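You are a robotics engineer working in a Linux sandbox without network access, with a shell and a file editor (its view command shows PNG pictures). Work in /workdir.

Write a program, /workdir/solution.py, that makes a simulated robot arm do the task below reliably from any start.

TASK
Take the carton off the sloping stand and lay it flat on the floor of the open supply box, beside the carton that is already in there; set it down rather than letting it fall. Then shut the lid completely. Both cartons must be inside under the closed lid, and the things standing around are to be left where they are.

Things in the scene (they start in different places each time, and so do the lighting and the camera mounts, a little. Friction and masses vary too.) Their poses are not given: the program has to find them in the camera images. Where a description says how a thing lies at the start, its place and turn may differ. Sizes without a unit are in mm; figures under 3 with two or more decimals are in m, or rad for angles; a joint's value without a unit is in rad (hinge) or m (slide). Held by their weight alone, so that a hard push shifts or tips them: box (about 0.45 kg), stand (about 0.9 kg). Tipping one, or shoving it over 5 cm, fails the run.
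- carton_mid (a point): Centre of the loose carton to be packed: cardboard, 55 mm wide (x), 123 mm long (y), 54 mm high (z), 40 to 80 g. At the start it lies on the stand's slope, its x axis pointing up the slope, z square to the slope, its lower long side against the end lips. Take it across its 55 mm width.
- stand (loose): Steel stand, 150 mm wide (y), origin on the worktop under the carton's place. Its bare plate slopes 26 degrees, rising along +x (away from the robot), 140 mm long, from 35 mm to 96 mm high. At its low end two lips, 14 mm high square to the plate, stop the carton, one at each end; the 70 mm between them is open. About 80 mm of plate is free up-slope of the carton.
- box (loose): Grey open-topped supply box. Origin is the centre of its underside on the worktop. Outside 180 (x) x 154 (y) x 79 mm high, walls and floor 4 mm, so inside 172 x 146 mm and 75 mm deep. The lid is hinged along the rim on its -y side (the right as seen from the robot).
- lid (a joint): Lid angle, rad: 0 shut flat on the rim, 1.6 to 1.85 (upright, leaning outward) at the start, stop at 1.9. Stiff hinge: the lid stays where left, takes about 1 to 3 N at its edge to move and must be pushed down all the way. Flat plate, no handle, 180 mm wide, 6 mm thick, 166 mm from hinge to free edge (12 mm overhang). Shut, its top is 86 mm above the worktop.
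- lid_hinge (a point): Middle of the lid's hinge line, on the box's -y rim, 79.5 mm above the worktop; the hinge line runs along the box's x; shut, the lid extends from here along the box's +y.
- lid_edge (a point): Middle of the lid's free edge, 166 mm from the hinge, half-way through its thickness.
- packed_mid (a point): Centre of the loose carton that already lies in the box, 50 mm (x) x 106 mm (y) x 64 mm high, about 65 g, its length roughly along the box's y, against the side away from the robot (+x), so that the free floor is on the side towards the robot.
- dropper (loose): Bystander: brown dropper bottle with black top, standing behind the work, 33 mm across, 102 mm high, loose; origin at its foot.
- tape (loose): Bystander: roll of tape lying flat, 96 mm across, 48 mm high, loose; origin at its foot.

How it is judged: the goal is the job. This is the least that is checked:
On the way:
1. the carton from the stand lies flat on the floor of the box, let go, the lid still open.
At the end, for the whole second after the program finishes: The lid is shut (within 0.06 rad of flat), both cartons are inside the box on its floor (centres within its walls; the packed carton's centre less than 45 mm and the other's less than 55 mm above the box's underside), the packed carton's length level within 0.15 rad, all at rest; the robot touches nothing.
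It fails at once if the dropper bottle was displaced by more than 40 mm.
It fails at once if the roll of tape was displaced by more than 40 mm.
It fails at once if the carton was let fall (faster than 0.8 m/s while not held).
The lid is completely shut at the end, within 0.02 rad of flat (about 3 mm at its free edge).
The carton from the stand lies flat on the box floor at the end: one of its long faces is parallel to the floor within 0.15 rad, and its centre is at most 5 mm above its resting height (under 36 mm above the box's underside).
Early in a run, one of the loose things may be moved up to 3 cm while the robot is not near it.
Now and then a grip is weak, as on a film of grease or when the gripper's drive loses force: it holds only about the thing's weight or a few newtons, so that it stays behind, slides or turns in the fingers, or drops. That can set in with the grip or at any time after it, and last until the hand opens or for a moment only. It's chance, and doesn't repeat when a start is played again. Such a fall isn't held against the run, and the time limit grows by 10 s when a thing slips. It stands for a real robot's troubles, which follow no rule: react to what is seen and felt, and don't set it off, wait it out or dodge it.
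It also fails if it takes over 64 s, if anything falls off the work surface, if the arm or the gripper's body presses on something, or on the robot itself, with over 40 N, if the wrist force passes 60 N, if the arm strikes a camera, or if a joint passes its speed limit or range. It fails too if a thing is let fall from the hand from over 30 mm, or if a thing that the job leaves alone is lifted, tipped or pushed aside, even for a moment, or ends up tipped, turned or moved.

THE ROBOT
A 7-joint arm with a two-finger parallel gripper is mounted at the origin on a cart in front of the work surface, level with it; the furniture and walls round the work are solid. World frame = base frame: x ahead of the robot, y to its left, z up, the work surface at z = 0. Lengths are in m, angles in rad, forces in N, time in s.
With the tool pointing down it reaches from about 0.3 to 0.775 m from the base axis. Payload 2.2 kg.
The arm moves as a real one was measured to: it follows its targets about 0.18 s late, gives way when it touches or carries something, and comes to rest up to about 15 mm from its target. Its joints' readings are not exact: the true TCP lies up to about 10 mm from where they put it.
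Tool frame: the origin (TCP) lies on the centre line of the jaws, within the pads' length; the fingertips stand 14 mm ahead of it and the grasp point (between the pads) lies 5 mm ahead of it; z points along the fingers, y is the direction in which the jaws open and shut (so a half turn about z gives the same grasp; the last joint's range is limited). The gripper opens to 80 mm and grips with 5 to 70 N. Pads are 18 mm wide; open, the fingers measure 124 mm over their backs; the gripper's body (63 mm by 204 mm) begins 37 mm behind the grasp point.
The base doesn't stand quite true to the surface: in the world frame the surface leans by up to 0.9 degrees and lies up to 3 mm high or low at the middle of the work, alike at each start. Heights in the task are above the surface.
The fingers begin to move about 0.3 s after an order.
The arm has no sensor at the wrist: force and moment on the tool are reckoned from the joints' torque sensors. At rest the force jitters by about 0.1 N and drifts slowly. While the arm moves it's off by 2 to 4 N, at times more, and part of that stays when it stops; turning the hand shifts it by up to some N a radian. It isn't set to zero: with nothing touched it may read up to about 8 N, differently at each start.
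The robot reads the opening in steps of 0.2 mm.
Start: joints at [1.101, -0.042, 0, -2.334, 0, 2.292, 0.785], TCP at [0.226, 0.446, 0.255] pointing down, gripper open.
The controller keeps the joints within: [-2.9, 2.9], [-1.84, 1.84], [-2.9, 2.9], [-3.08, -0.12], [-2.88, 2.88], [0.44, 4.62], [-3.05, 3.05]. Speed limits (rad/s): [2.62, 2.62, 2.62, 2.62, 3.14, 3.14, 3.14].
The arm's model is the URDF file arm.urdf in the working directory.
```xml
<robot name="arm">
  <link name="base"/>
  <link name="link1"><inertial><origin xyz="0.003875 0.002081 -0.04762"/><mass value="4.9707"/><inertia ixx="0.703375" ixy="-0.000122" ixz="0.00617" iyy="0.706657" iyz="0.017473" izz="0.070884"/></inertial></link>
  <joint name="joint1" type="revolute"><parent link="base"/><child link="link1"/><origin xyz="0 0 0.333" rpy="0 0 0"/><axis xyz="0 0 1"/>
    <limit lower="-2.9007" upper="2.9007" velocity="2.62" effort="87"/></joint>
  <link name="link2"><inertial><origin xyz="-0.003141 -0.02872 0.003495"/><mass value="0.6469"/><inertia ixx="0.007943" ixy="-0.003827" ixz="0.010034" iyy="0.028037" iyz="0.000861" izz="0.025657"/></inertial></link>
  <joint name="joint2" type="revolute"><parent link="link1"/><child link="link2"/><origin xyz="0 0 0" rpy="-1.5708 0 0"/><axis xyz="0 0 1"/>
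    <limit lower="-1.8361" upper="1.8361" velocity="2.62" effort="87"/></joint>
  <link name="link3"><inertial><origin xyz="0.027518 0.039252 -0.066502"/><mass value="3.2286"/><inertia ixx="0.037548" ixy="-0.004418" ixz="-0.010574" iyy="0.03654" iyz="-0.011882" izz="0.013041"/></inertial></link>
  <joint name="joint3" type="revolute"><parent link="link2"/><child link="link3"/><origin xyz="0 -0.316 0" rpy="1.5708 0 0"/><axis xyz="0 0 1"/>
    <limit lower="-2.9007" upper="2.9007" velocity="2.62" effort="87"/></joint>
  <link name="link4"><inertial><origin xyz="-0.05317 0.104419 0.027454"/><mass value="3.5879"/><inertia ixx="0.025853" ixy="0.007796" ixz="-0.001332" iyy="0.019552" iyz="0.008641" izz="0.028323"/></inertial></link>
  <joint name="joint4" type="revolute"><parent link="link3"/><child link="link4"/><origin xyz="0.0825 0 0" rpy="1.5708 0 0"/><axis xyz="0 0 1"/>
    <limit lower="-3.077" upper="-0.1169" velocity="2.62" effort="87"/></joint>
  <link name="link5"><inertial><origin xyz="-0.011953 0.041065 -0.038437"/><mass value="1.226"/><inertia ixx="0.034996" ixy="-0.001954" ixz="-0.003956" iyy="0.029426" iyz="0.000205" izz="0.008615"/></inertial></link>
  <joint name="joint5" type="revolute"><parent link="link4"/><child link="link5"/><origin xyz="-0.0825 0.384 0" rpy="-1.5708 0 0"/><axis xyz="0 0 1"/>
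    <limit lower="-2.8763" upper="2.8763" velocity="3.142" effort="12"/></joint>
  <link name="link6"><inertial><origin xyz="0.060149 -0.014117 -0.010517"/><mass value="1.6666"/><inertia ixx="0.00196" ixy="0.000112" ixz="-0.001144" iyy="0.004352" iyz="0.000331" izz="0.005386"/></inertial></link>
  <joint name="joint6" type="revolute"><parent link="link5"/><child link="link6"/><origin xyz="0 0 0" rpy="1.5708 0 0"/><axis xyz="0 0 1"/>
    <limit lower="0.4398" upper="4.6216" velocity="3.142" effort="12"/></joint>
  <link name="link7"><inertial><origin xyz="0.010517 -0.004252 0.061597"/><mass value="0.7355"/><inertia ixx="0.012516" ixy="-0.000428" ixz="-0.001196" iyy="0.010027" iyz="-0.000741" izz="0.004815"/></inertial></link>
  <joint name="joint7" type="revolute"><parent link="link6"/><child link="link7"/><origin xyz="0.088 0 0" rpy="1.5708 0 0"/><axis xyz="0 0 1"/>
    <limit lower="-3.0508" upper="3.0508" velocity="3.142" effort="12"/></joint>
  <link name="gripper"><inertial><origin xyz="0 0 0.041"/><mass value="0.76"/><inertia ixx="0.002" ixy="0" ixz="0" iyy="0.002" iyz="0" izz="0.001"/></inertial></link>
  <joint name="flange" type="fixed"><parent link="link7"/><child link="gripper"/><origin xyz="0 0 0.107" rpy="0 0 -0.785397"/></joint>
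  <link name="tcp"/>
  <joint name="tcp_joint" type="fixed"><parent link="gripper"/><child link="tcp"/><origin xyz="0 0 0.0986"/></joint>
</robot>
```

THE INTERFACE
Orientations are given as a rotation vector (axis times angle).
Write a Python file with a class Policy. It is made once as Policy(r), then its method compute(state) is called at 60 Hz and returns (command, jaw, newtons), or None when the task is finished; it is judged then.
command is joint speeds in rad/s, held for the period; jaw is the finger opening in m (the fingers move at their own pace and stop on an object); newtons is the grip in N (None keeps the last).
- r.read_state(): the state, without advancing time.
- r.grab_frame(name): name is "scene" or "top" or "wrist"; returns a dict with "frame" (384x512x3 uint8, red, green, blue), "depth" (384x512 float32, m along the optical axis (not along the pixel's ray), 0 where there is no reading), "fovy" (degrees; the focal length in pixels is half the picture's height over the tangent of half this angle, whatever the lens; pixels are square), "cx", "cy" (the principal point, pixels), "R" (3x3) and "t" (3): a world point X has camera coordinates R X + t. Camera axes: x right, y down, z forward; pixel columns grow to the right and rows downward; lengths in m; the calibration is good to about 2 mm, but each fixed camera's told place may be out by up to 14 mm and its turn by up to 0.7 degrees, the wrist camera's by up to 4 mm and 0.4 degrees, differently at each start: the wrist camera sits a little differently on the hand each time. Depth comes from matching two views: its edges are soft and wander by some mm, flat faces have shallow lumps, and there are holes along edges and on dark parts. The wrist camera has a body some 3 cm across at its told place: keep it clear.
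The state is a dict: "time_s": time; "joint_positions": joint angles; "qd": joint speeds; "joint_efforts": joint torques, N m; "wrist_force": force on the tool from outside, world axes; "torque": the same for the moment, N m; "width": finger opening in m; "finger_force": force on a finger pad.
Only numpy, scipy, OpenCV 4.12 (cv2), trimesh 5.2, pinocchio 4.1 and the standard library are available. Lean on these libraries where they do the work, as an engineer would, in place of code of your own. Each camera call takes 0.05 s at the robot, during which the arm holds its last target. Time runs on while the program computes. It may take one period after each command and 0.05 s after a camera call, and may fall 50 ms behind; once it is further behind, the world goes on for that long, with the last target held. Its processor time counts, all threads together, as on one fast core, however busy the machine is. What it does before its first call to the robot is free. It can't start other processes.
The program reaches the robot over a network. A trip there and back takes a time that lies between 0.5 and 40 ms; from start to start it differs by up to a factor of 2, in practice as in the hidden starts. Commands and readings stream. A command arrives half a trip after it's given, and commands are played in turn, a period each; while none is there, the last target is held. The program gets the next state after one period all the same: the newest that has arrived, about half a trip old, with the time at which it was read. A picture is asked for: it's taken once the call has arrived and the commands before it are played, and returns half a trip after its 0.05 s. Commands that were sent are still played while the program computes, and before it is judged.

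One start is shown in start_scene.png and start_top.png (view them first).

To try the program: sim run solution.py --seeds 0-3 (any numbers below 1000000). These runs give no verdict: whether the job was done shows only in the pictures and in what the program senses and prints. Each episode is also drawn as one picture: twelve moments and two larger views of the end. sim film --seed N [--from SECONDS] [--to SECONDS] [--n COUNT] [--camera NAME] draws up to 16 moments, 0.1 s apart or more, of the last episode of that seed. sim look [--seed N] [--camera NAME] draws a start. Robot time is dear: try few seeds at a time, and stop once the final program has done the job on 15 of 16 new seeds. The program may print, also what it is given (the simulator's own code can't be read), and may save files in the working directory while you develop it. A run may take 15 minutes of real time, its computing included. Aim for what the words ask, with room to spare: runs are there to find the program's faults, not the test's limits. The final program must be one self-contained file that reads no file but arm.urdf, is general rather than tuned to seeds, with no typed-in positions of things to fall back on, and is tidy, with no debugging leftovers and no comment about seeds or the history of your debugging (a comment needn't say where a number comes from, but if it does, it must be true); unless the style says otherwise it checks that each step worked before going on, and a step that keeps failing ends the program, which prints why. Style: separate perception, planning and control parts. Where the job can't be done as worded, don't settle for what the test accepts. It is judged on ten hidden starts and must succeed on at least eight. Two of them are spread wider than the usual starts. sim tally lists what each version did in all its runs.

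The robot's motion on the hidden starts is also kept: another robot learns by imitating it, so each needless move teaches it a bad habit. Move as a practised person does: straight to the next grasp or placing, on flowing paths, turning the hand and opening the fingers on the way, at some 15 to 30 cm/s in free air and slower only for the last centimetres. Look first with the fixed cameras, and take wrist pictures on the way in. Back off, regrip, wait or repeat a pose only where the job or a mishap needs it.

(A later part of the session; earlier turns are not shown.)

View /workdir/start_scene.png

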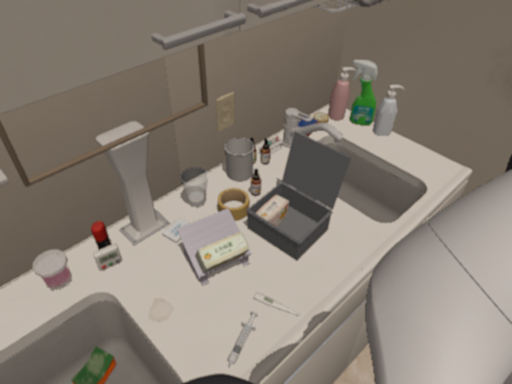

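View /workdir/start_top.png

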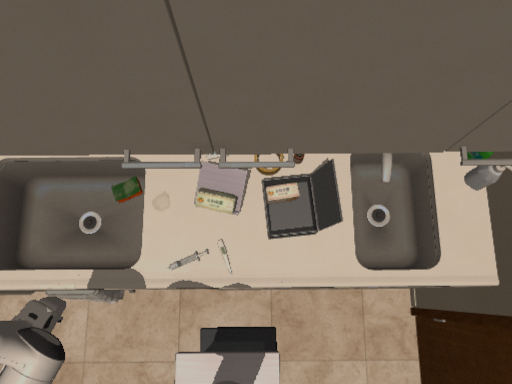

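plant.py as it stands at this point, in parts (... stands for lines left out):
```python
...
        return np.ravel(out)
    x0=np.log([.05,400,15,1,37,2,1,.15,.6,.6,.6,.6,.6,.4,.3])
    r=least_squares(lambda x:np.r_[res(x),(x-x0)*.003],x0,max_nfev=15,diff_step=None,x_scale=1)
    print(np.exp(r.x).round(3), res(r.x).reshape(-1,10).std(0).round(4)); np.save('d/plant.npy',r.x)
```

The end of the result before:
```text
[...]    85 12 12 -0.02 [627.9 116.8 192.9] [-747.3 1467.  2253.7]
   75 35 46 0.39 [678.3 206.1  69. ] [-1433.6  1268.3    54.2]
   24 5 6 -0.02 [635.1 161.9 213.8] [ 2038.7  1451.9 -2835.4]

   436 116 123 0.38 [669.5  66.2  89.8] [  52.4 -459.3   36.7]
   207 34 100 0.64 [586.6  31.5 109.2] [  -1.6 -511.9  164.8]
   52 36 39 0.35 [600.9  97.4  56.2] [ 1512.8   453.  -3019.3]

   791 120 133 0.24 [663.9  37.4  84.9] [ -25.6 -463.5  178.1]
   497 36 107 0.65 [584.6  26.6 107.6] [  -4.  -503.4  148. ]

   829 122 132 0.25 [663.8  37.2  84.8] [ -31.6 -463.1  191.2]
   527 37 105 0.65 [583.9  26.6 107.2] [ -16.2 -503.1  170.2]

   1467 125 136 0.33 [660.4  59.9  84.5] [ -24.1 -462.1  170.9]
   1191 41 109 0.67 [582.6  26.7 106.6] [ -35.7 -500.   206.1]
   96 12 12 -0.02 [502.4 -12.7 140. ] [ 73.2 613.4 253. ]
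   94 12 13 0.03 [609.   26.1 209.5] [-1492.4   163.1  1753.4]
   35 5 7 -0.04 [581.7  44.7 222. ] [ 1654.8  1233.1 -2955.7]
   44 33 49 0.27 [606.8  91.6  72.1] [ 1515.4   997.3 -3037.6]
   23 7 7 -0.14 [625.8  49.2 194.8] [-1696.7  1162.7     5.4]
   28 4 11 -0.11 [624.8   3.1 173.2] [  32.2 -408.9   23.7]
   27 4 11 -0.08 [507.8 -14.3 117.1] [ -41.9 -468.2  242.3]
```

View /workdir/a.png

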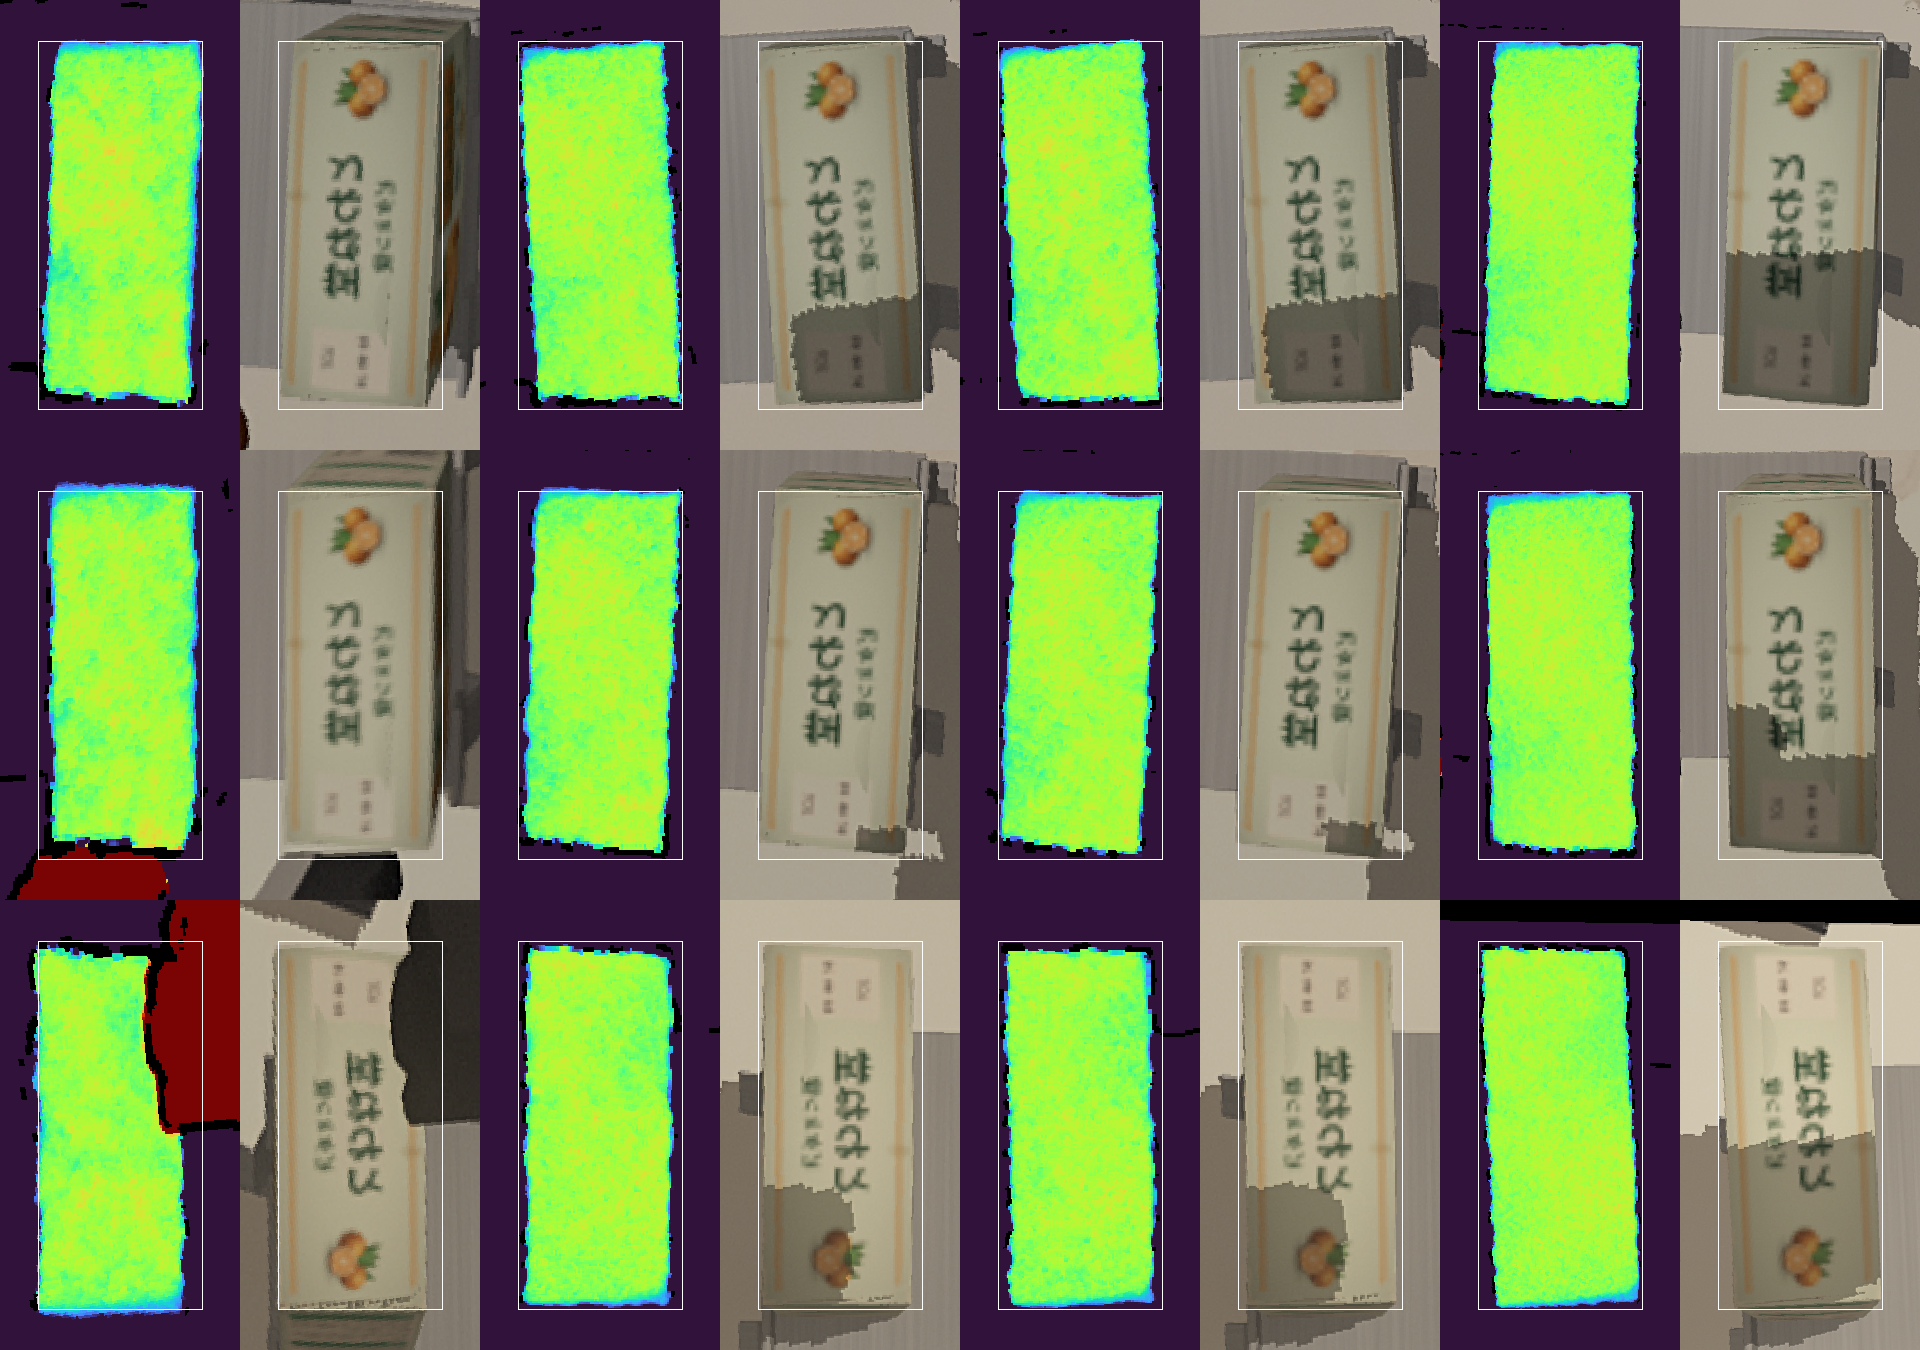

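```bash
cd /workdir; cat > t4.py <<'E'
import pickle,glob,time,numpy as np, solution as S, pinocchio as pin, cv2
rows=[]
for fn in sorted(glob.glob('d/e_*')):
    log,pics=pickle.load(open(fn,'rb')); sc=S.Scene(); sc.survey(S.fixed_view(pics[0])); ims=[]
    W=[f for f in pics if f['name']=='wrist']
    for f in (W[1],W[4]):
        v=S.wrist_view(f,np.zeros(3)); al=S.inside(sc.carton,.14,v.points)&(v.points[...,2]>.025)&v.valid
        pl=[x for x in S.flat_patches(v,al) if len(x[1])>200 and x[0].translation[2]<.1][0][0]
        top=[x for x in S.flat_patches(v,al) if len(x[1])>200 and x[0].translation[2]>.1][0][0]
        n=pl.rotation[:,2]; y=np.cross([0,0,1],-n);y=-y/np.linalg.norm(y); x=np.cross(y,n)
        F=pin.SE3(np.c_[x,y,n],top.translation-n*((top.translation-pl.translation)@n))
        v=S.View(f,1,.002); Q=S.to_local(F,v.points[v.valid])*1000; C=f['frame'][v.valid]
        im=np.full((450,1000,3),255,np.uint8)
        m=(abs(Q[:,1])<75)&(abs(Q[:,0])<50)&(Q[:,2]>-10)&(Q[:,2]<70)
        for q,c in zip(Q[m],C[m]):
            col=tuple(int(x)//2 for x in c[::-1])
            cv2.circle(im,(int(220+q[0]*4),int(350-q[2]*4)),0,col if abs(q[1])<50 else (255,150,0),-1)
            if abs(q[0])<20: cv2.circle(im,(int(720+q[1]*4),int(350-q[2]*4)),0,col,-1)
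        cv2.rectangle(im,(110,350),(330,350-216),(0,0,255));cv2.rectangle(im,(720-246,350),(720+246,350-216),(0,0,255)); ims.append(im)
    rows.append(np.hstack(ims))
cv2.imwrite('a.png',np.vstack(rows))
E
python t4.py
```

View /workdir/a.png

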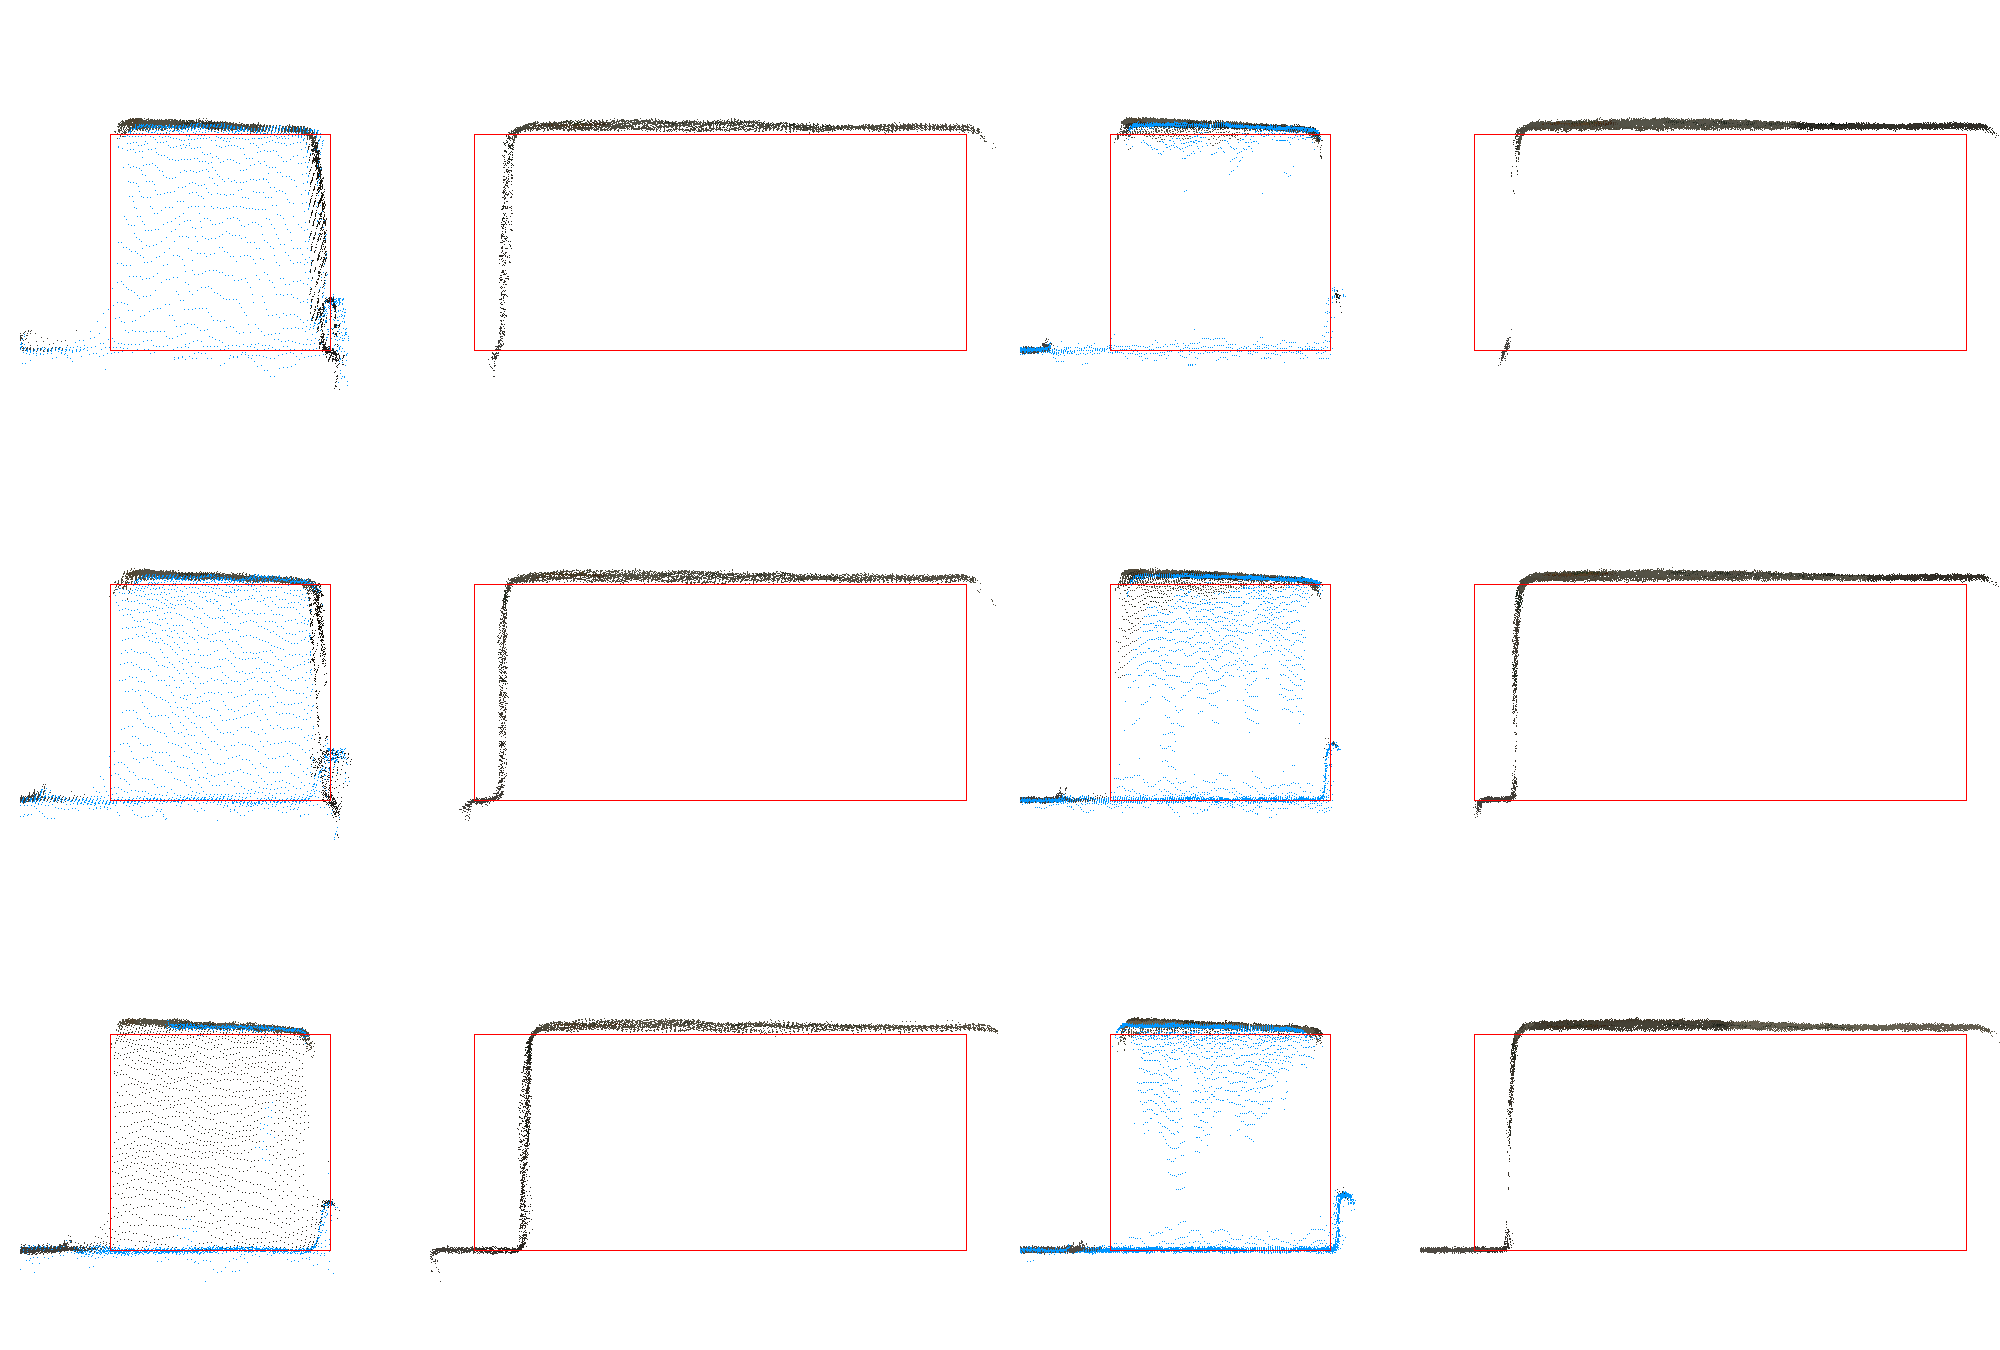

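```bash
cd /workdir; python - <<'E'
s=open('solution.py').read()
s=s.replace('''CARTON = np.array([0.055, 0.123, 0.054])
PACKED = np.array([0.050, 0.106, 0.064])
''','''CARTON = np.array([0.055, 0.123, 0.055])
PACKED = np.array([0.050, 0.106, 0.064])
FACE_INSET = np.array([0.006, 0.004])       # a carton's flat face is this much smaller than its outline
''')
a=s.index('def find_carton(view'); b=s.index('def match_plan')
s=s[:a]+'''def find_carton(view, allowed, like):
    """The loose carton's pose from any of its long faces, or None; its axes named as in like."""
    best_score, best = 0.5, None
    for plane, points in flat_patches(view, allowed):
        outline = to_local(plane, points)[:, :2].astype(np.float32)
        centre, (across, along), degrees = cv2.minAreaRect(outline)
        if across > along:
            across, along, degrees = along, across, degrees + 90
        if not (0.022 < across < CARTON[0] and 0.05 < along < CARTON[1]):
            continue
        guess = plane * pose((*centre, 0), (0, 0, np.radians(degrees)))
        score, face = match_rectangle(view, guess, CARTON[:2] - FACE_INSET,
                                      slack=(CARTON[1] - along) / 2 + 0.008, swing=0.12)
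        if score > best_score:
            best_score, best = score, face * pose((0, 0, -CARTON[2] / 2))
    if best is None:
        return None
    return max(carton_symmetries(best), key=lambda frame: np.trace(like.actInv(frame).rotation))


'''+s[b:]
s=s.replace("PACKED[:2], 0.035, 0.18)","PACKED[:2] - FACE_INSET, 0.035, 0.18)")
s=s.replace('''def lid_frame(''','''def carton_symmetries(carton):
    return [carton * pose(turn=(0, quarter * np.pi / 2, 0)) * pose(turn=(0, 0, half * np.pi))
            for quarter in range(4) for half in range(2)]


def lid_frame(''')
s=s.replace("carton = find_carton(view, allowed)\n        if carton is not None:","carton = find_carton(view, allowed, self.carton)\n        if carton is not None:")
s=s.replace('''        return (carton.rotation[2, 2] > np.cos(0.08) and carton.translation[2] < WALL + CARTON[2] / 2 + 0.004
''','''        level = np.abs(carton.rotation[2, [0, 2]]).max() > np.cos(0.11)
        return (level and carton.translation[2] < WALL + CARTON[2] / 2 + 0.004
''')
s+='''

# ----------------------------------------------------------------------------------------
# Planning
# ----------------------------------------------------------------------------------------

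FAST, BRISK, STEADY, CREEP = 0.28, 0.20, 0.11, 0.04     # speeds of the hand
PAD_SINK = 0.009            # the pads' centre below the carton's top; deeper, the hand would meet the rim


def backed_off(tcp, distance):
    return tcp * pose((0, 0, -distance))


def box_outline(box, lid_angle):
    """Points along the rim and over the lid, which a picture may show only in part."""
    x, y = (grid.ravel() for grid in np.meshgrid(np.linspace(-1, 1, 31), np.linspace(-1, 1, 31)))
    rim = np.column_stack([x * (BOX_HALF[0] - WALL / 2), y * (BOX_HALF[1] - WALL / 2), np.full_like(x, RIM)])
    lid = np.column_stack([x * BOX_HALF[0], (y + 1) * LID_LENGTH / 2, np.zeros_like(x)])
    return np.vstack([to_world(box, rim[np.maximum(abs(x), abs(y)) == 1]),
                      to_world(lid_frame(box, lid_angle), lid)])


def hand_hits(tcp, opening, obstacles):
    """How many obstacle points the hand sweeps through as it advances along its fingers to tcp."""
    x, y, z = to_local(tcp, obstacles).T
    outward = np.abs(y) - opening / 2
    finger = (np.abs(x) < 0.012) & (outward > 0) & (z < FINGERTIP + 0.002) & (
        outward < np.interp(z, (-0.023, FINGERTIP), (FINGER_THICKNESS, 0.013)))
    body = (np.abs(x) < 0.035) & (np.abs(y) < 0.105) & (z < BODY_FRONT + 0.003)
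    camera = (x > 0) & (x < 0.092) & (np.abs(y) < 0.025) & (z < -0.058)
    wrist = (np.hypot(x, y) < 0.055) & (z < -0.09)
    return np.count_nonzero(finger | body | camera | wrist)


def plan_grasp(carton, obstacles):
    """The plainest free grasp across the carton, as (tcp in the carton frame, opening), or None."""
    obstacles = obstacles[inside(carton, 0.3, obstacles) & ~inside(carton, CARTON / 2 + 0.004, obstacles)]
    options = []
    for face in carton_symmetries(carton):
        if face.rotation[2, 2] < 0.3 or not -2.0 < heading(face) < 1.4:
            continue
        for shift, pitch, opening in itertools.product((0, 0.015, -0.015, 0.03, -0.03),
                                                       (0, 0.25, -0.25, 0.5, -0.5), (JAW_OPEN, 0.064)):
            tcp = (face * pose((0, shift, CARTON[2] / 2 - PAD_SINK), (pitch, 0, 0))
                   * hand_down((0, 0, PAD_CENTRE)))
            lean = np.arccos(np.clip(-tcp.rotation[2, 2], -1, 1))
            if lean < 0.85:
                cost = lean + 3 * abs(pitch) + 25 * (abs(shift) + JAW_OPEN - opening) + 0.3 * abs(heading(face))
                options.append((cost, tcp, opening))
    for _, tcp, opening in sorted(options, key=lambda option: option[0]):
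        if hand_hits(tcp, opening, obstacles) <= 3:
            return carton.actInv(tcp), opening
    return None


def plan_placing(box, packed, held):
    """Where the hand lays the held carton flat, and the play on either side of the fingers."""
    near_face = min(packed.act(np.array([-PACKED[0] / 2, end * PACKED[1] / 2, 0]))[0] for end in (-0.5, 0.5))
    near_wall = WALL - BOX_HALF[0]
    play = (near_face - near_wall - CARTON[0]) / 2 - FINGER_THICKNESS + 0.001
    x = near_wall + FINGER_THICKNESS + CARTON[0] / 2 + np.clip(play, 0.002, 0.02)
    pad_height = held.actInv(np.array([0, 0, PAD_CENTRE]))[2] + CARTON[2] / 2
    return box * hand_down((x, -held.translation[0], WALL + pad_height + PAD_CENTRE)), play


def above_rim(box, tcp, held, clearance):
    """The pose straight above tcp at which the held carton clears the rim."""
    hang = held.translation[2] + np.abs(held.rotation[2]) @ CARTON / 2
    return backed_off(tcp, RIM + clearance + hang - box.actInv(tcp.translation)[2])


def lid_touch(box, angle, radius):
    """The pose at which the shut fingertips' leading edge meets the lid's outer face."""
    point = lid_frame(pose(), angle).act(np.array([-0.01, radius, LID_BACK]))
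    return box * hand_down(point + (0, -PAD_HALF_WIDTH, FINGERTIP))


def push_radius(angle):
    """The fingertips draw towards the hinge as they push, so that their drag holds the box down."""
    return np.interp(angle, (0.0, 0.8, 1.9), (0.120, 0.125, 0.152))


def plan_reach_behind_lid(box, angle):
    """Waypoints over the lid's free edge and down behind it, and the angle they end at."""
    edge = lid_frame(pose(), angle).act(np.array([-0.01, LID_LENGTH, 0]))
    over = [box * hand_down(edge + (0, aside, FINGERTIP + height))
            for aside, height in ((0.050, 0.020), (0.025, 0.036), (-0.020, 0.036), (-0.048, 0.020))]
    start = max(angle + 0.2, 0.4)
    return [*over, lid_touch(box, start, push_radius(angle))], start


def plan_lid_sweep(box, start, stop):
    return [lid_touch(box, angle, push_radius(angle)) for angle in np.linspace(start, stop, 16)[1:]]


# ----------------------------------------------------------------------------------------
# Control
# ----------------------------------------------------------------------------------------

class Arm:
    """Leads the TCP along straight legs, rounds the corners and makes up for friction and sag.

    Poses are handled as six numbers: the position, and the turn away from HAND_DOWN.
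    """

    LOWER = np.array([-2.9, -1.84, -2.9, -3.08, -2.88, 0.44, -3.05]) + 0.03
    UPPER = np.array([2.9, 1.84, 2.9, -0.12, 2.88, 4.62, 3.05]) - 0.03
    JOINT_SPEED = 1.9
    LEVER = 0.22                # a turn of 1 rad takes as long as a move of this length
    LAGS = (0.06, 0.06, 0.06)   # the arm follows its target like these first-order lags in series
    GAIN, INTEGRAL_GAIN = 0.6, 3.5
    DEAD_BAND = np.repeat([0.0003, 0.003], 3)
    TRIM_LIMIT = np.repeat([0.02, 0.08], 3)

    def __init__(self):
        self.model = pin.buildModelFromUrdf("arm.urdf")
        self.data = self.model.createData()
        self.frame = self.model.getFrameId("tcp")
        self.kernel = np.hanning(22)[1:-1] / np.hanning(22).sum()

    def start(self, state):
        self.joints = np.array(state["joint_positions"], float)     # the target as commanded so far
        self.time = state["time_s"]
        self.tcp = self.forward(self.joints)
        self.lead = self.goal = self.reference = self.numbers(self.tcp)
        self.trail = deque([self.lead] * len(self.kernel), len(self.kernel))
        self.expected = [self.lead] * len(self.LAGS)
        self.error, self.trim = np.zeros(6), np.zeros(6)
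        self.speed = 0.0
        self.trimming = True

    @staticmethod
    def numbers(tcp):
        return np.append(tcp.translation, pin.log3(tcp.rotation @ HAND_DOWN.T))

    def forward(self, joints):
        pin.framesForwardKinematics(self.model, self.data, joints)
        return self.data.oMf[self.frame].copy()

    def head_for(self, goal, speed):
        self.goal, self.speed = self.numbers(goal), speed

    def lead_arrived(self):
        return np.array_equal(self.lead, self.goal)

    def distance_left(self):
        return np.linalg.norm(self.goal[:3] - self.tcp.translation)

    def halt(self):
        """Stop, and ease off to where the hand is."""
        self.trail.extend([self.reference] * len(self.kernel))
        self.lead = self.goal = self.numbers(self.tcp)

    def sense(self, state):
        self.tcp = self.forward(np.array(state["joint_positions"], float))
        elapsed, self.time = state["time_s"] - self.time, state["time_s"]
        for _ in range(min(round(elapsed / DT), 30)):
            source = self.reference
            for stage, lag in enumerate(self.LAGS):
                source = self.expected[stage] = self.expected[stage] + (source - self.expected[stage]) * DT / (lag + DT)
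        self.error += 0.3 * (self.expected[-1] - self.numbers(self.tcp) - self.error)

    def command(self):
        """Joint speeds for the next period."""
        way = self.goal - self.lead
        length = max(np.linalg.norm(way[:3]), self.LEVER * np.linalg.norm(way[3:]))
        self.lead = self.goal if length <= self.speed * DT else self.lead + way * self.speed * DT / length
        self.trail.append(self.lead)
        self.reference = self.kernel @ np.array(self.trail)
        if self.trimming:
            excess = self.error - np.clip(self.error, -self.DEAD_BAND, self.DEAD_BAND)
            self.trim = np.clip(self.trim + self.INTEGRAL_GAIN * excess * DT, -self.TRIM_LIMIT, self.TRIM_LIMIT)
        step = self.joint_step(self.reference + self.GAIN * self.error + self.trim)
        step /= max(1, np.abs(step).max() / (self.JOINT_SPEED * DT))
        step = np.clip(self.joints + step, self.LOWER, self.UPPER) - self.joints
        self.joints = self.joints + step
        return step / DT

    def joint_step(self, target):
        """Damped least squares towards target; the spare freedom keeps joints 3 and 5 near zero."""
        now = self.forward(self.joints)
        turn = pin.log3(pin.exp3(target[3:]) @ HAND_DOWN @ now.rotation.T)
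        jacobian = pin.computeFrameJacobian(self.model, self.data, self.joints, self.frame, pin.LOCAL_WORLD_ALIGNED)
        inverse = jacobian.T @ np.linalg.inv(jacobian @ jacobian.T + 1e-4 * np.eye(6))
        pace = min(np.linalg.norm(self.trail[-1][:3] - self.trail[0][:3]), 0.06)    # none of it at rest
        posture = -0.3 * pace * self.joints * (0, 0, 1, 0, 0.5, 0, 0)
        return inverse @ (np.append(target[:3] - now.translation, turn) - jacobian @ posture) + posture


# ----------------------------------------------------------------------------------------
# The job
# ----------------------------------------------------------------------------------------

class Policy:
    """Runs the steps. Each is a generator that yields once per control period."""

    GRIP_FORCE = 30.0
    BUMP_FORCE = 22.0
    PACKING_TRIES, LID_TRIES = 5, 3

    def __init__(self, r):
        self.robot = r
        self.arm = Arm()
        self.scene = Scene()
        self.jaw, self.grip = JAW_OPEN, self.GRIP_FORCE
        self.held = None                    # the carton's pose in the tool frame while it is gripped
        self.forces = deque(maxlen=4)
        self.steps = None

    def compute(self, state):
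        self.state = state
        self.forces.append(np.array(state["wrist_force"], float))
        if self.steps is None:
            self.arm.start(state)
            self.free_force = self.force()
            self.steps = self.job()
        self.arm.sense(state)
        try:
            next(self.steps)
        except StopIteration:
            return None
        except Failure as failure:
            print(f"Giving up: {failure}")
            return None
        return self.arm.command(), self.jaw, self.grip

    # Sensing and moving

    def force(self):
        return np.mean(self.forces, axis=0)

    def look(self):
        """A wrist view, and which of its points are neither the hand nor what it holds."""
        view = wrist_view(self.robot.grab_frame("wrist"), self.arm.tcp.rotation @ self.mount_error)
        self.tcp_at_look = view.camera * self.tcp_in_camera
        allowed = view.without(self.tcp_at_look * pose((0, 0, -0.02)), (0.035, 0.075, 0.038))
        if self.held is not None:
            between_fingers = inside(self.tcp_at_look, (0.095, CARTON[0] / 2, 0.05), view.points)
            carton = find_carton(view, between_fingers, self.tcp_at_look * self.held)
            if carton is not None:
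                self.held = self.tcp_at_look.actInv(carton)
            allowed &= view.without(self.tcp_at_look * self.held, CARTON / 2 + 0.005)
        return view, allowed

    def wait(self, until, timeout):
        """Let time pass until a condition holds, watching for bumps and for a lost carton."""
        deadline = self.state["time_s"] + timeout
        while not until():
            if self.state["time_s"] > deadline:
                return False
            yield
            if self.held is not None and self.state["width"] < CARTON[0] - 0.012:
                self.scene.carton, self.held = self.arm.tcp * self.held, None
                raise Mishap("the carton slipped out of the fingers")
            if np.linalg.norm(self.force() - self.free_force) > self.BUMP_FORCE:
                raise Mishap("the hand bumped into something")
        return True

    def pause(self, duration):
        yield from self.wait(lambda: False, duration)

    def move(self, goal, speed, until=lambda: False):
        """Lead the hand to goal. It is still on its way there when this returns, so legs flow together."""
        self.arm.head_for(goal, speed)
        yield from self.wait(lambda: self.arm.lead_arrived() or until(), np.inf)

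    def arrive(self, distance):
        return (yield from self.wait(lambda: self.arm.distance_left() < distance, 1.5))

    # Steps

    def job(self):
        self.survey()
        yield from self.persist(self.pack, self.PACKING_TRIES)
        yield from self.persist(self.shut_lid, self.LID_TRIES)

    def persist(self, step, tries):
        for attempt in range(tries):
            try:
                return (yield from step(again=attempt > 0))
            except Mishap as mishap:
                print(f"{self.state['time_s']:.1f} s: {mishap}")
                self.arm.halt()
                self.arm.trimming = True
                for _ in range(round(0.3 / DT)):
                    yield
        raise Failure(f"{step.__name__} went wrong {tries} times")

    def survey(self):
        frame = self.robot.grab_frame("wrist")
        self.mount_error = wrist_mount_error(frame, self.arm.tcp, self.state["width"])
        camera = wrist_view(frame, self.arm.tcp.rotation @ self.mount_error).camera
        self.tcp_in_camera = camera.actInv(self.arm.tcp)
        if not any(self.scene.survey(fixed_view(self.robot.grab_frame(name))) for name in ("scene", "top")):
            raise Failure("the fixed cameras do not show the box and the carton")

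    def pack(self, again):
        if self.held is None:
            if again:
                view, allowed = yield from self.search()
                if self.scene.carton_is_packed():
                    return
            else:
                view, allowed = yield from self.approach()
            yield from self.pick(view, allowed)
        yield from self.carry()
        yield from self.set_down()
        yield from self.withdraw()

    def approach(self):
        """Head for the carton as the fixed camera saw it, and find it again on the way."""
        yield from self.move(self.scene.carton * hand_down((0, 0, 0.15)), FAST)
        for _ in range(2):
            yield from self.pause(0.1)
            view, allowed = self.look()
            if self.scene.update_carton(view, allowed, radius=0.13):
                return view, allowed
        raise Mishap("the carton is not where it was seen")

    def search(self):
        """Rise until the wrist camera overlooks the carton's last place, and find it."""
        scene, here = self.scene, self.arm.tcp
        yield from self.move(backed_off(here, max(0.02, RIM + 0.04 - here.translation[2])), BRISK)
        spot = scene.box.actInv(scene.carton.translation)
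        for height, aside in ((0.20, 0.0), (0.27, 0.06), (0.27, -0.06)):
            y = max(spot[1] + aside, 0.01)
            yield from self.move(scene.box * hand_down((spot[0], y, height)), BRISK)
            self.jaw, self.grip = JAW_OPEN, self.GRIP_FORCE
            yield from self.wait(lambda: self.arm.distance_left() < 0.015 and self.state["width"] > 0.06, 1.5)
            view, allowed = self.look()
            if y < 0.15 and scene.update_box(view, allowed, slack=0.05):
                scene.update_packed(view)
                scene.update_lid(view, allowed)
            if scene.update_carton(view, allowed, radius=0.35):
                return view, allowed
        raise Failure("the carton is not to be seen lying on a long face")

    def pick(self, view, allowed):
        scene = self.scene
        plan = plan_grasp(scene.carton, np.vstack([view.points[allowed], box_outline(scene.box, scene.lid)]))
        if plan is None:
            raise Failure("there is no room for the hand round the carton")
        grasp, self.jaw = plan
        yield from self.move(backed_off(scene.carton * grasp, 0.085), BRISK)
        yield from self.move(backed_off(scene.carton * grasp, 0.040), STEADY)
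        if not scene.update_carton(*self.look(), radius=0.08):
            raise Mishap("the carton has gone from under the hand")
        target = scene.carton * grasp
        yield from self.move(backed_off(target, 0.008), STEADY)
        yield from self.move(target, CREEP)
        if not (yield from self.arrive(0.005)):
            raise Mishap("the hand did not get round the carton")

        opening, self.jaw = self.jaw, 0.0
        yield from self.wait(lambda: self.state["width"] < CARTON[0] + 0.006, 1.5)
        self.arm.trimming = False
        firm = yield from self.wait(lambda: self.state["finger_force"] > 0.6 * self.grip, 0.6)
        self.arm.trimming = True
        if not firm or abs(self.state["width"] - CARTON[0]) > 0.008:
            yield from self.let_go(opening)
            raise Mishap("the fingers did not get a firm hold")
        planned = self.held = grasp.inverse()

        yield from self.move(backed_off(target, 0.025), STEADY)
        rise = above_rim(scene.box, scene.box * hand_down((0, 0, 0)), self.held, 0.03).translation[2]
        yield from self.move(raised(backed_off(target, 0.025), max(0.02, rise - target.translation[2] - 0.025)), BRISK)
        self.look()
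        slip = planned.actInv(self.held)
        if slip.translation[2] < -0.005 or abs(slip.rotation[2, 1]) > 0.15:
            self.arm.halt()
            yield from self.move(backed_off(target, 0.025), STEADY)
            yield from self.press(target, reach=0.003, touch=4.0, limit=6.0)
            yield from self.let_go(opening)
            raise Mishap("the carton slid in the fingers, so it was put back")

    def carry(self):
        """Bring the carton over its place, correcting the box's pose on the way."""
        scene = self.scene

        def over_place(clearance, aside=0.0):
            place = plan_placing(scene.box, scene.packed, self.held)[0]
            return above_rim(scene.box, place, self.held, clearance) * pose((aside, 0, 0))

        here = over_place(0.03).actInv(self.arm.tcp.translation)
        if here[0] < 0.05 and here[2] > 0.01:
            yield from self.move(raised(self.arm.tcp, here[2]), STEADY)
        yield from self.move(over_place(0.03, aside=np.clip(here[0], 0, 0.05)), BRISK)
        for _ in range(3):
            yield from self.pause(0.1)
            view, allowed = self.look()
            if scene.update_box(view, allowed, slack=0.06):
                break
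        else:
            raise Mishap("the box is not where it was seen")
        scene.update_packed(view)
        yield from self.move(over_place(0.018), STEADY)
        yield from self.arrive(0.02)
        view, allowed = self.look()
        if scene.update_box(view, allowed, slack=0.012):
            scene.update_packed(view)
        yield from self.move(over_place(0.006), STEADY)

    def press(self, target, reach, touch, limit):
        """Advance along the fingers until something is felt within reach of target, or resists anywhere.

        Returns how far short of target the hand stopped.
        """
        before = self.force()

        def short():
            return -target.actInv(self.arm.tcp.translation)[2]

        def stopped():
            resistance = (before - self.force()) @ target.rotation[:, 2]
            return resistance > limit or (resistance > touch and short() < reach)

        yield from self.move(backed_off(target, 0.010), STEADY, stopped)
        yield from self.move(backed_off(target, -0.006), CREEP, stopped)
        yield from self.wait(stopped, 0.8)
        self.arm.halt()
        return short()

    def let_go(self, opening):
        gripped = self.state["width"]
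        if self.held is not None:
            self.scene.carton, self.held = self.arm.tcp * self.held, None
        self.jaw, self.arm.trimming = opening, False
        opened = yield from self.wait(lambda: self.state["width"] > (gripped + opening) / 2, 1.5)
        self.arm.trimming = True
        if not opened:
            raise Failure("the fingers do not open")

    def set_down(self):
        place, play = plan_placing(self.scene.box, self.scene.packed, self.held)
        if abs(self.held.rotation[2, 1]) > 0.08:
            self.grip = self.GRIP_FORCE / 3     # lets the floor turn a tilted carton level
        short = yield from self.press(place, reach=0.004, touch=3.0, limit=10.0)
        if short > 0.007:
            self.grip = self.GRIP_FORCE
            raise Mishap("the carton was stopped above the floor")
        yield from self.let_go(self.state["width"] + np.clip(play, 0.005, 0.012))

    def withdraw(self):
        """Rise out of the box, and see on the way that the carton lies flat in it."""
        scene = self.scene
        x, y, _ = scene.box.actInv(self.arm.tcp.translation)
        yield from self.move(scene.box * hand_down((x, y, RIM + 0.005)), STEADY)
        yield from self.move(scene.box * hand_down((x, max(y, 0), 0.23)), FAST)
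        view, allowed = self.look()
        if scene.update_box(view, allowed, slack=0.012):
            scene.update_lid(view, allowed)
        if not (scene.update_carton(view, allowed, radius=0.1) and scene.carton_is_packed()):
            raise Mishap("the carton is not seen lying flat in the box")

    def shut_lid(self, again):
        scene = self.scene
        self.jaw, self.grip = 0.0, self.GRIP_FORCE
        if again:
            yield from self.find_lid()
        if scene.lid > 0.4:
            waypoints, start = plan_reach_behind_lid(scene.box, scene.lid)
            for waypoint in waypoints:
                yield from self.move(waypoint, BRISK)
            sweep = plan_lid_sweep(scene.box, start, 0.15)
            for index, waypoint in enumerate(sweep):
                yield from self.move(waypoint, STEADY if index < 3 else BRISK * 0.85)
        shut = lid_touch(scene.box, 0.0, push_radius(0.0))
        yield from self.move(backed_off(shut, 0.010), STEADY)
        self.arm.head_for(backed_off(shut, -0.012), CREEP)
        yield from self.wait(lambda: self.force()[2] - self.free_force[2] > 10.0, 1.5)
        self.arm.halt()

        yield from self.move(backed_off(shut, 0.07), BRISK)
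        yield from self.arrive(0.02)
        angle = self.measure_lowered_lid()
        if angle is None or angle > 0.012:
            raise Mishap("the lid is not seen shut")

    def measure_lowered_lid(self):
        view, allowed = self.look()
        worktop = find_worktop(view)
        return None if worktop is None else lowered_lid_angle(view, allowed, worktop, self.scene.box)

    def find_lid(self):
        """Measure how far open the lid is, rising to overlook it unless it is seen nearly shut."""
        scene = self.scene
        if scene.box.actInv(self.arm.tcp.translation)[1] > 0:
            angle = self.measure_lowered_lid()
            if angle is not None and angle < 0.2:
                scene.lid = angle
                return
        x, y, _ = scene.box.actInv(self.arm.tcp.translation)
        yield from self.move(scene.box * hand_down((x, y, 0.29)), BRISK)
        yield from self.arrive(0.015)
        yield from self.move(scene.box * hand_down((x, 0.0, 0.29)), BRISK)
        yield from self.arrive(0.015)
        view, allowed = self.look()
        scene.update_box(view, allowed, slack=0.05)
        scene.update_lid(view, allowed)
'''
open('solution.py','w').write(s)
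E
OMP_NUM_THREADS=1 OPENBLAS_NUM_THREADS=1 python t1.py | tail -30
cat > t5.py <<'E'
import numpy as np, solution as S, plant, pinocchio as pin, itertools
np.set_printoptions(precision=1,suppress=True,linewidth=200)
x=np.load('d/plant.npy')
def run(carton,box,delay,verbose=False):
    q0=np.array([1.101,-0.042,0,-2.334,0,2.292,0.785]); P=plant.Plant(q0,x); A=S.Arm(); A.start(dict(joint_positions=q0,time_s=0)); buf=[q0]*delay; t=[0]; L=[]
    def tick():
        A.sense(dict(joint_positions=P.q,time_s=t[0])); v=A.command(); buf.append(A.joints.copy()); P.step(buf.pop(0),1/60,np.array([0,0,-2.])); t[0]+=1/60; L.append(np.r_[v,A.error,A.tcp.translation])
    def mv(g,s):
        A.head_for(g,s)
        while not A.lead_arrived(): tick()
    g=carton*S.hand_down((0,0,.024)); mv(carton*S.hand_down((0,0,.15)),S.FAST); [tick() for _ in range(6)]
    mv(S.backed_off(g,.085),S.BRISK);mv(S.backed_off(g,.04),S.STEADY);mv(S.backed_off(g,.008),S.STEADY);mv(g,S.CREEP)
    E=[]
    for i in range(60):
        tick(); e=g.actInv(A.tcp); E.append(np.r_[e.translation,pin.log3(e.rotation)]*1000)
        if verbose and i%6==0: print(E[-1])
    pl=box*S.hand_down((-.03,0,.057)); mv(S.backed_off(g,.025),S.STEADY);mv(S.raised(S.backed_off(g,.025),.045),S.BRISK)
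    mv(S.backed_off(pl,.105)*S.pose((.05,0,0)),S.BRISK);[tick() for _ in range(6)];mv(S.backed_off(pl,.093),S.STEADY)
    while A.distance_left()>.02: tick()
    n=len(L); mv(S.backed_off(pl,.081),S.STEADY);mv(S.backed_off(pl,.01),S.STEADY);mv(pl,S.CREEP);[tick() for _ in range(40)]
    L=np.array(L); D=S.to_local(pl,L[n:,-3:])*1000
    if verbose: print(D[::6])
    return abs(np.array(E)[30:,:3]).max(),abs(np.array(E)[30:,3:]).max(),abs(D[D[:,2]>-76,:2]).max(),abs(L[:,:7]).max(),abs(L[:,7:10]).max()*1000,t[0]
C=lambda x,y,a:S.pose((x,y,.074),(0,0,a))*S.pose(turn=(0,-.48,0))
if __name__=='__main__':
  cases=[(C(.64,.11,-.25),S.pose((.49,-.22,0),(0,0,.11)),2),(C(.6,.03,.2),S.pose((.6,-.23,0),(0,0,-.05)),3),(C(.68,.18,-.4),S.pose((.45,-.25,0),(0,0,-.35)),4),(C(.68,0,.4),S.pose((.65,-.25,0),(0,0,.35)),1)]
  run(*cases[0],True)
  for lag,g,k in itertools.product((.06,.07),(.3,.6,1.,1.5),(2,3.5,5)):
    S.Arm.LAGS=(lag,)*3;S.Arm.GAIN=g;S.Arm.INTEGRAL_GAIN=k
    print(lag,g,k,np.array([run(*c) for c in cases]).max(0))
E
OMP_NUM_THREADS=1 OPENBLAS_NUM_THREADS=1 python t5.py
```

```text
d/e_0.474.pkl 
 [634.2 106.8  74. ] [   0.  -453.8 -239.9] [ 472.2 -213.7    0. ] [ -0.   -0.  106.7] [43. 11. 36.] [ 0.  -0.   1.6] 1.6473601709453924
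True 0.004 0.027 [653.3 122.2  81.3] [  21.6 -494.7 -271.9] [0.  0.  3.6] [10.  -3.2 -0. ]
True 0.004 0.014 [653.6 120.4  82.2] [  16.6 -494.7 -266.4] [0.  0.  3.3] [ 7.3 -4.4 -0. ]
True 0.003 0.013 [653.  120.2  81.9] [  16.5 -496.2 -267.3] [0.  0.  3.4] [ 7.3 -4.1 -0. ]
True 0.003 0.013 [652.3 120.   81.8] [  12.4 -497.6 -257.9] [0.  0.  3.6] [ 7.8 -3.3 -0. ]
True 0.011 0.018 [ 490.8 -215.     9. ] [-12.7  -5.1 109.9] [45.8 14.7 36. ] [ 0.   0.  36.9] 1.6473601709453924
True 0.012 0.018 [ 490.6 -219.2    8.7] [-22.4  -0.6 111.7] [45.3 13.2 36. ] [-0.   0.  31.3] 1.6473601709453924
True 0.012 0.019 [ 490.1 -217.6    8.6] [-20.9  -0.6 114.8] [44.3 13.1 36. ] [-0.   0.  34.9] 1.6473601709453924
True 0.011 0.018 [ 491.4 -221.5    8.7] [-23.5  -0.  112.5] [45.3 13.2 36. ] [-0.   0.  36.7] 1.6489153511273353
d/e_0.490.pkl 
 [621.7 155.7  74. ] [   0.  -453.8 -120. ] [ 490.8 -210.2   -0. ] [   0.     0.  -230.4] [44.1 -2.5 36. ] [ 0.   0.  63.9] 1.74416537310131
True 0.003 0.012 [635.3 151.7  83.6] [  21.2 -507.7  -96.1] [ 0.   0.  -0.1] [ 10.4 -12.3  -0.1]
True 0.003 0.013 [634.8 150.9  83.1] [  31.  -508.5 -119.2] [ 0.   0.  -0.6] [  9.1 -12.4  -0.1]
True 0.004 0.014 [634.6 151.1  82.9] [  33.4 -510.3 -125.3] [ 0.   0.  -0.4] [  8.7 -11.8  -0.1]
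True 0.003 0.014 [633.7 151.   82.4] [  14.5 -506.4  -82.9] [ 0.   0.  -0.9] [  9.4 -11.2  -0.1]
True 0.011 0.018 [ 502.7 -223.3    9.6] [  -7.1  -18.2 -231.7] [47.1 -1.5 36. ] [ 0.  -0.   5.7] 1.74416537310131
True 0.011 0.018 [ 502.7 -227.3   10.1] [ -16.4  -16.5 -228.3] [47.1 -4.5 36. ] [  0.    0.  -12.5] 1.74416537310131
True 0.013 0.020 [ 501.7 -226.2    9.7] [ -15.2  -16.1 -227.5] [46.6 -3.5 36. ] [ 0.   0.  -8.5] 1.74416537310131
True 0.012 0.020 [ 504.2 -229.8   10.4] [ -17.1  -16.6 -229.4] [46.6 -4.5 36. ] [  0.    0.  -13.6] 1.7600245131095766
d/e_0.590.pkl 
 [594.3  38.7  74. ] [   0.  -453.8  240. ] [ 591.9 -225.8    0. ] [  0.    0.  -43.6] [48.5 -6.  36. ] [ 0. -0.  5.] 1.7172010140130423
True 0.004 0.016 [599.9  35.6  84.5] [   2.7 -511.9  156.2] [0.  0.  3.9] [ 3.9 -8.5 -0. ]
True 0.003 0.014 [599.6  29.4  84. ] [  -4.  -503.4  148. ] [0.  0.  2.7] [-10.7 -11.2   0.1]
True 0.003 0.015 [599.6  29.8  84.1] [ -12.8 -503.2  163.3] [0.  0.  2.8] [-11.3 -10.9   0.1]
False 0.003 0.009 [599.6  29.8  84.1] [ -12.8 -503.2  163.3] [0.  0.  2.4] [-13.7 -10.8   0.1]
True 0.014 0.022 [ 591.  -236.2   10.4] [-18.9  -9.5 -48.8] [50.5 -6.5 36. ] [ 0.   0.  -8.7] 1.7172010140130423
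True 0.014 0.022 [ 591.3 -238.     9. ] [-22.3  -7.9 -46.1] [50.5 -7.5 36. ] [  0.    0.  -14.8] 1.7172010140130423
True 0.014 0.022 [ 590.7 -236.5    8.9] [-22.   -8.3 -45.4] [50.5 -8.  36. ] [  0.   0. -21.] 1.7172010140130423
True 0.013 0.019 [ 592.3 -240.2    8.9] [-22.4  -8.2 -54.1] [50.5 -8.  36. ] [  0.    0.  -18.2] 1.7143834176224941
[  0.1   0.5 -22.7  -4.2  -4.4 -32.1]
[  0.7   0.1 -13.2  -3.1  -4.2 -25.3]
[  1.1  -0.1  -5.1  -2.5  -4.2 -18.8]
[  1.3   0.2   0.7  -2.7  -4.1 -13.2]
[ 1.5  0.8  3.7 -3.6 -3.8 -9. ]
[ 1.7  1.6  4.4 -4.7 -3.3 -6.1]
[ 1.8  2.1  4.2 -5.5 -2.9 -4.3]
[ 1.8  2.2  4.2 -5.7 -2.8 -3.2]
[ 1.7  2.3  4.1 -5.8 -2.8 -2.5]
[ 1.7  2.5  4.  -6.1 -2.6 -2. ]
[[  14.7   -2.6 -100.7]
 [   4.3   -2.6  -95.5]
 [  -1.1   -1.8  -91.1]
 [  -2.3   -0.5  -87.6]
 [  -2.1   -0.2  -83.6]
 [  -1.4    0.6  -77.6]
 [  -0.7    1.6  -68.6]
 [   0.2    2.3  -57. ]
 [   0.9    2.2  -44.1]
 [   0.9    1.2  -31.3]
 [   0.6   -0.1  -19.8]
 [   0.3   -1.4  -10.6]
 [   0.4   -2.    -4.5]
 [   0.6   -1.7   -1.1]
 [   0.4   -0.5    0.1]
 [   0.1    0.6    0. ]
 [  -0.2    1.2   -0.1]]
0.06 0.3 2 [ 9.7 27.8  3.2  1.9 31.2  9.1]
0.06 0.3 3.5 [ 5.7 14.3  5.4  1.9 23.9  9.1]
0.06 0.3 5 [ 5.  41.2  6.3  1.9 21.7  9.1]
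0.06 0.6 2 [ 7.3 22.7  4.   1.9 29.5  9.1]
0.06 0.6 3.5 [ 5.7 10.2  4.5  1.9 26.3  9.1]
0.06 0.6 5 [ 5.2 37.9  5.5  1.9 23.4  9.1]
0.06 1.0 2 [10.  19.5  5.6  1.9 28.4  9.1]
0.06 1.0 3.5 [ 7.6 13.6  7.5  1.9 27.6  9.1]
0.06 1.0 5 [ 8.8 17.8 10.5  1.9 28.4  9. ]
0.06 1.5 2 [16.5 27.4 46.4  1.9 36.9  9.2]
0.06 1.5 3.5 [ 36.4  41.1 143.3   1.9 119.8   9. ]
0.06 1.5 5 [ 77.5  70.7 177.2   1.9 171.8  18.3]
0.07 0.3 2 [ 8.1 26.7  4.1  1.9 28.9  9.1]
0.07 0.3 3.5 [ 3.6 16.3  4.6  1.9 21.5  9.1]
0.07 0.3 5 [ 5.7 39.3  5.1  1.9 21.1  9.1]
0.07 0.6 2 [ 5.9 23.   4.2  1.9 26.9  9.1]
0.07 0.6 3.5 [ 4.1 16.2  4.1  1.9 24.   9.1]
0.07 0.6 5 [ 5.1 35.9  5.1  1.9 21.4  9.1]
0.07 1.0 2 [ 8.5 18.   6.4  1.9 25.5  9.1]
0.07 1.0 3.5 [ 6.8 12.   7.8  1.9 24.5  9.1]
0.07 1.0 5 [ 8.  18.  10.1  1.9 24.8  9.1]
0.07 1.5 2 [12.9 23.4 29.5  1.9 25.1  9.2]
0.07 1.5 3.5 [ 29.2  37.5 143.8   1.9 117.8   9. ]
0.07 1.5 5 [ 66.9  63.4 174.2   1.9 159.1  11.7]
```

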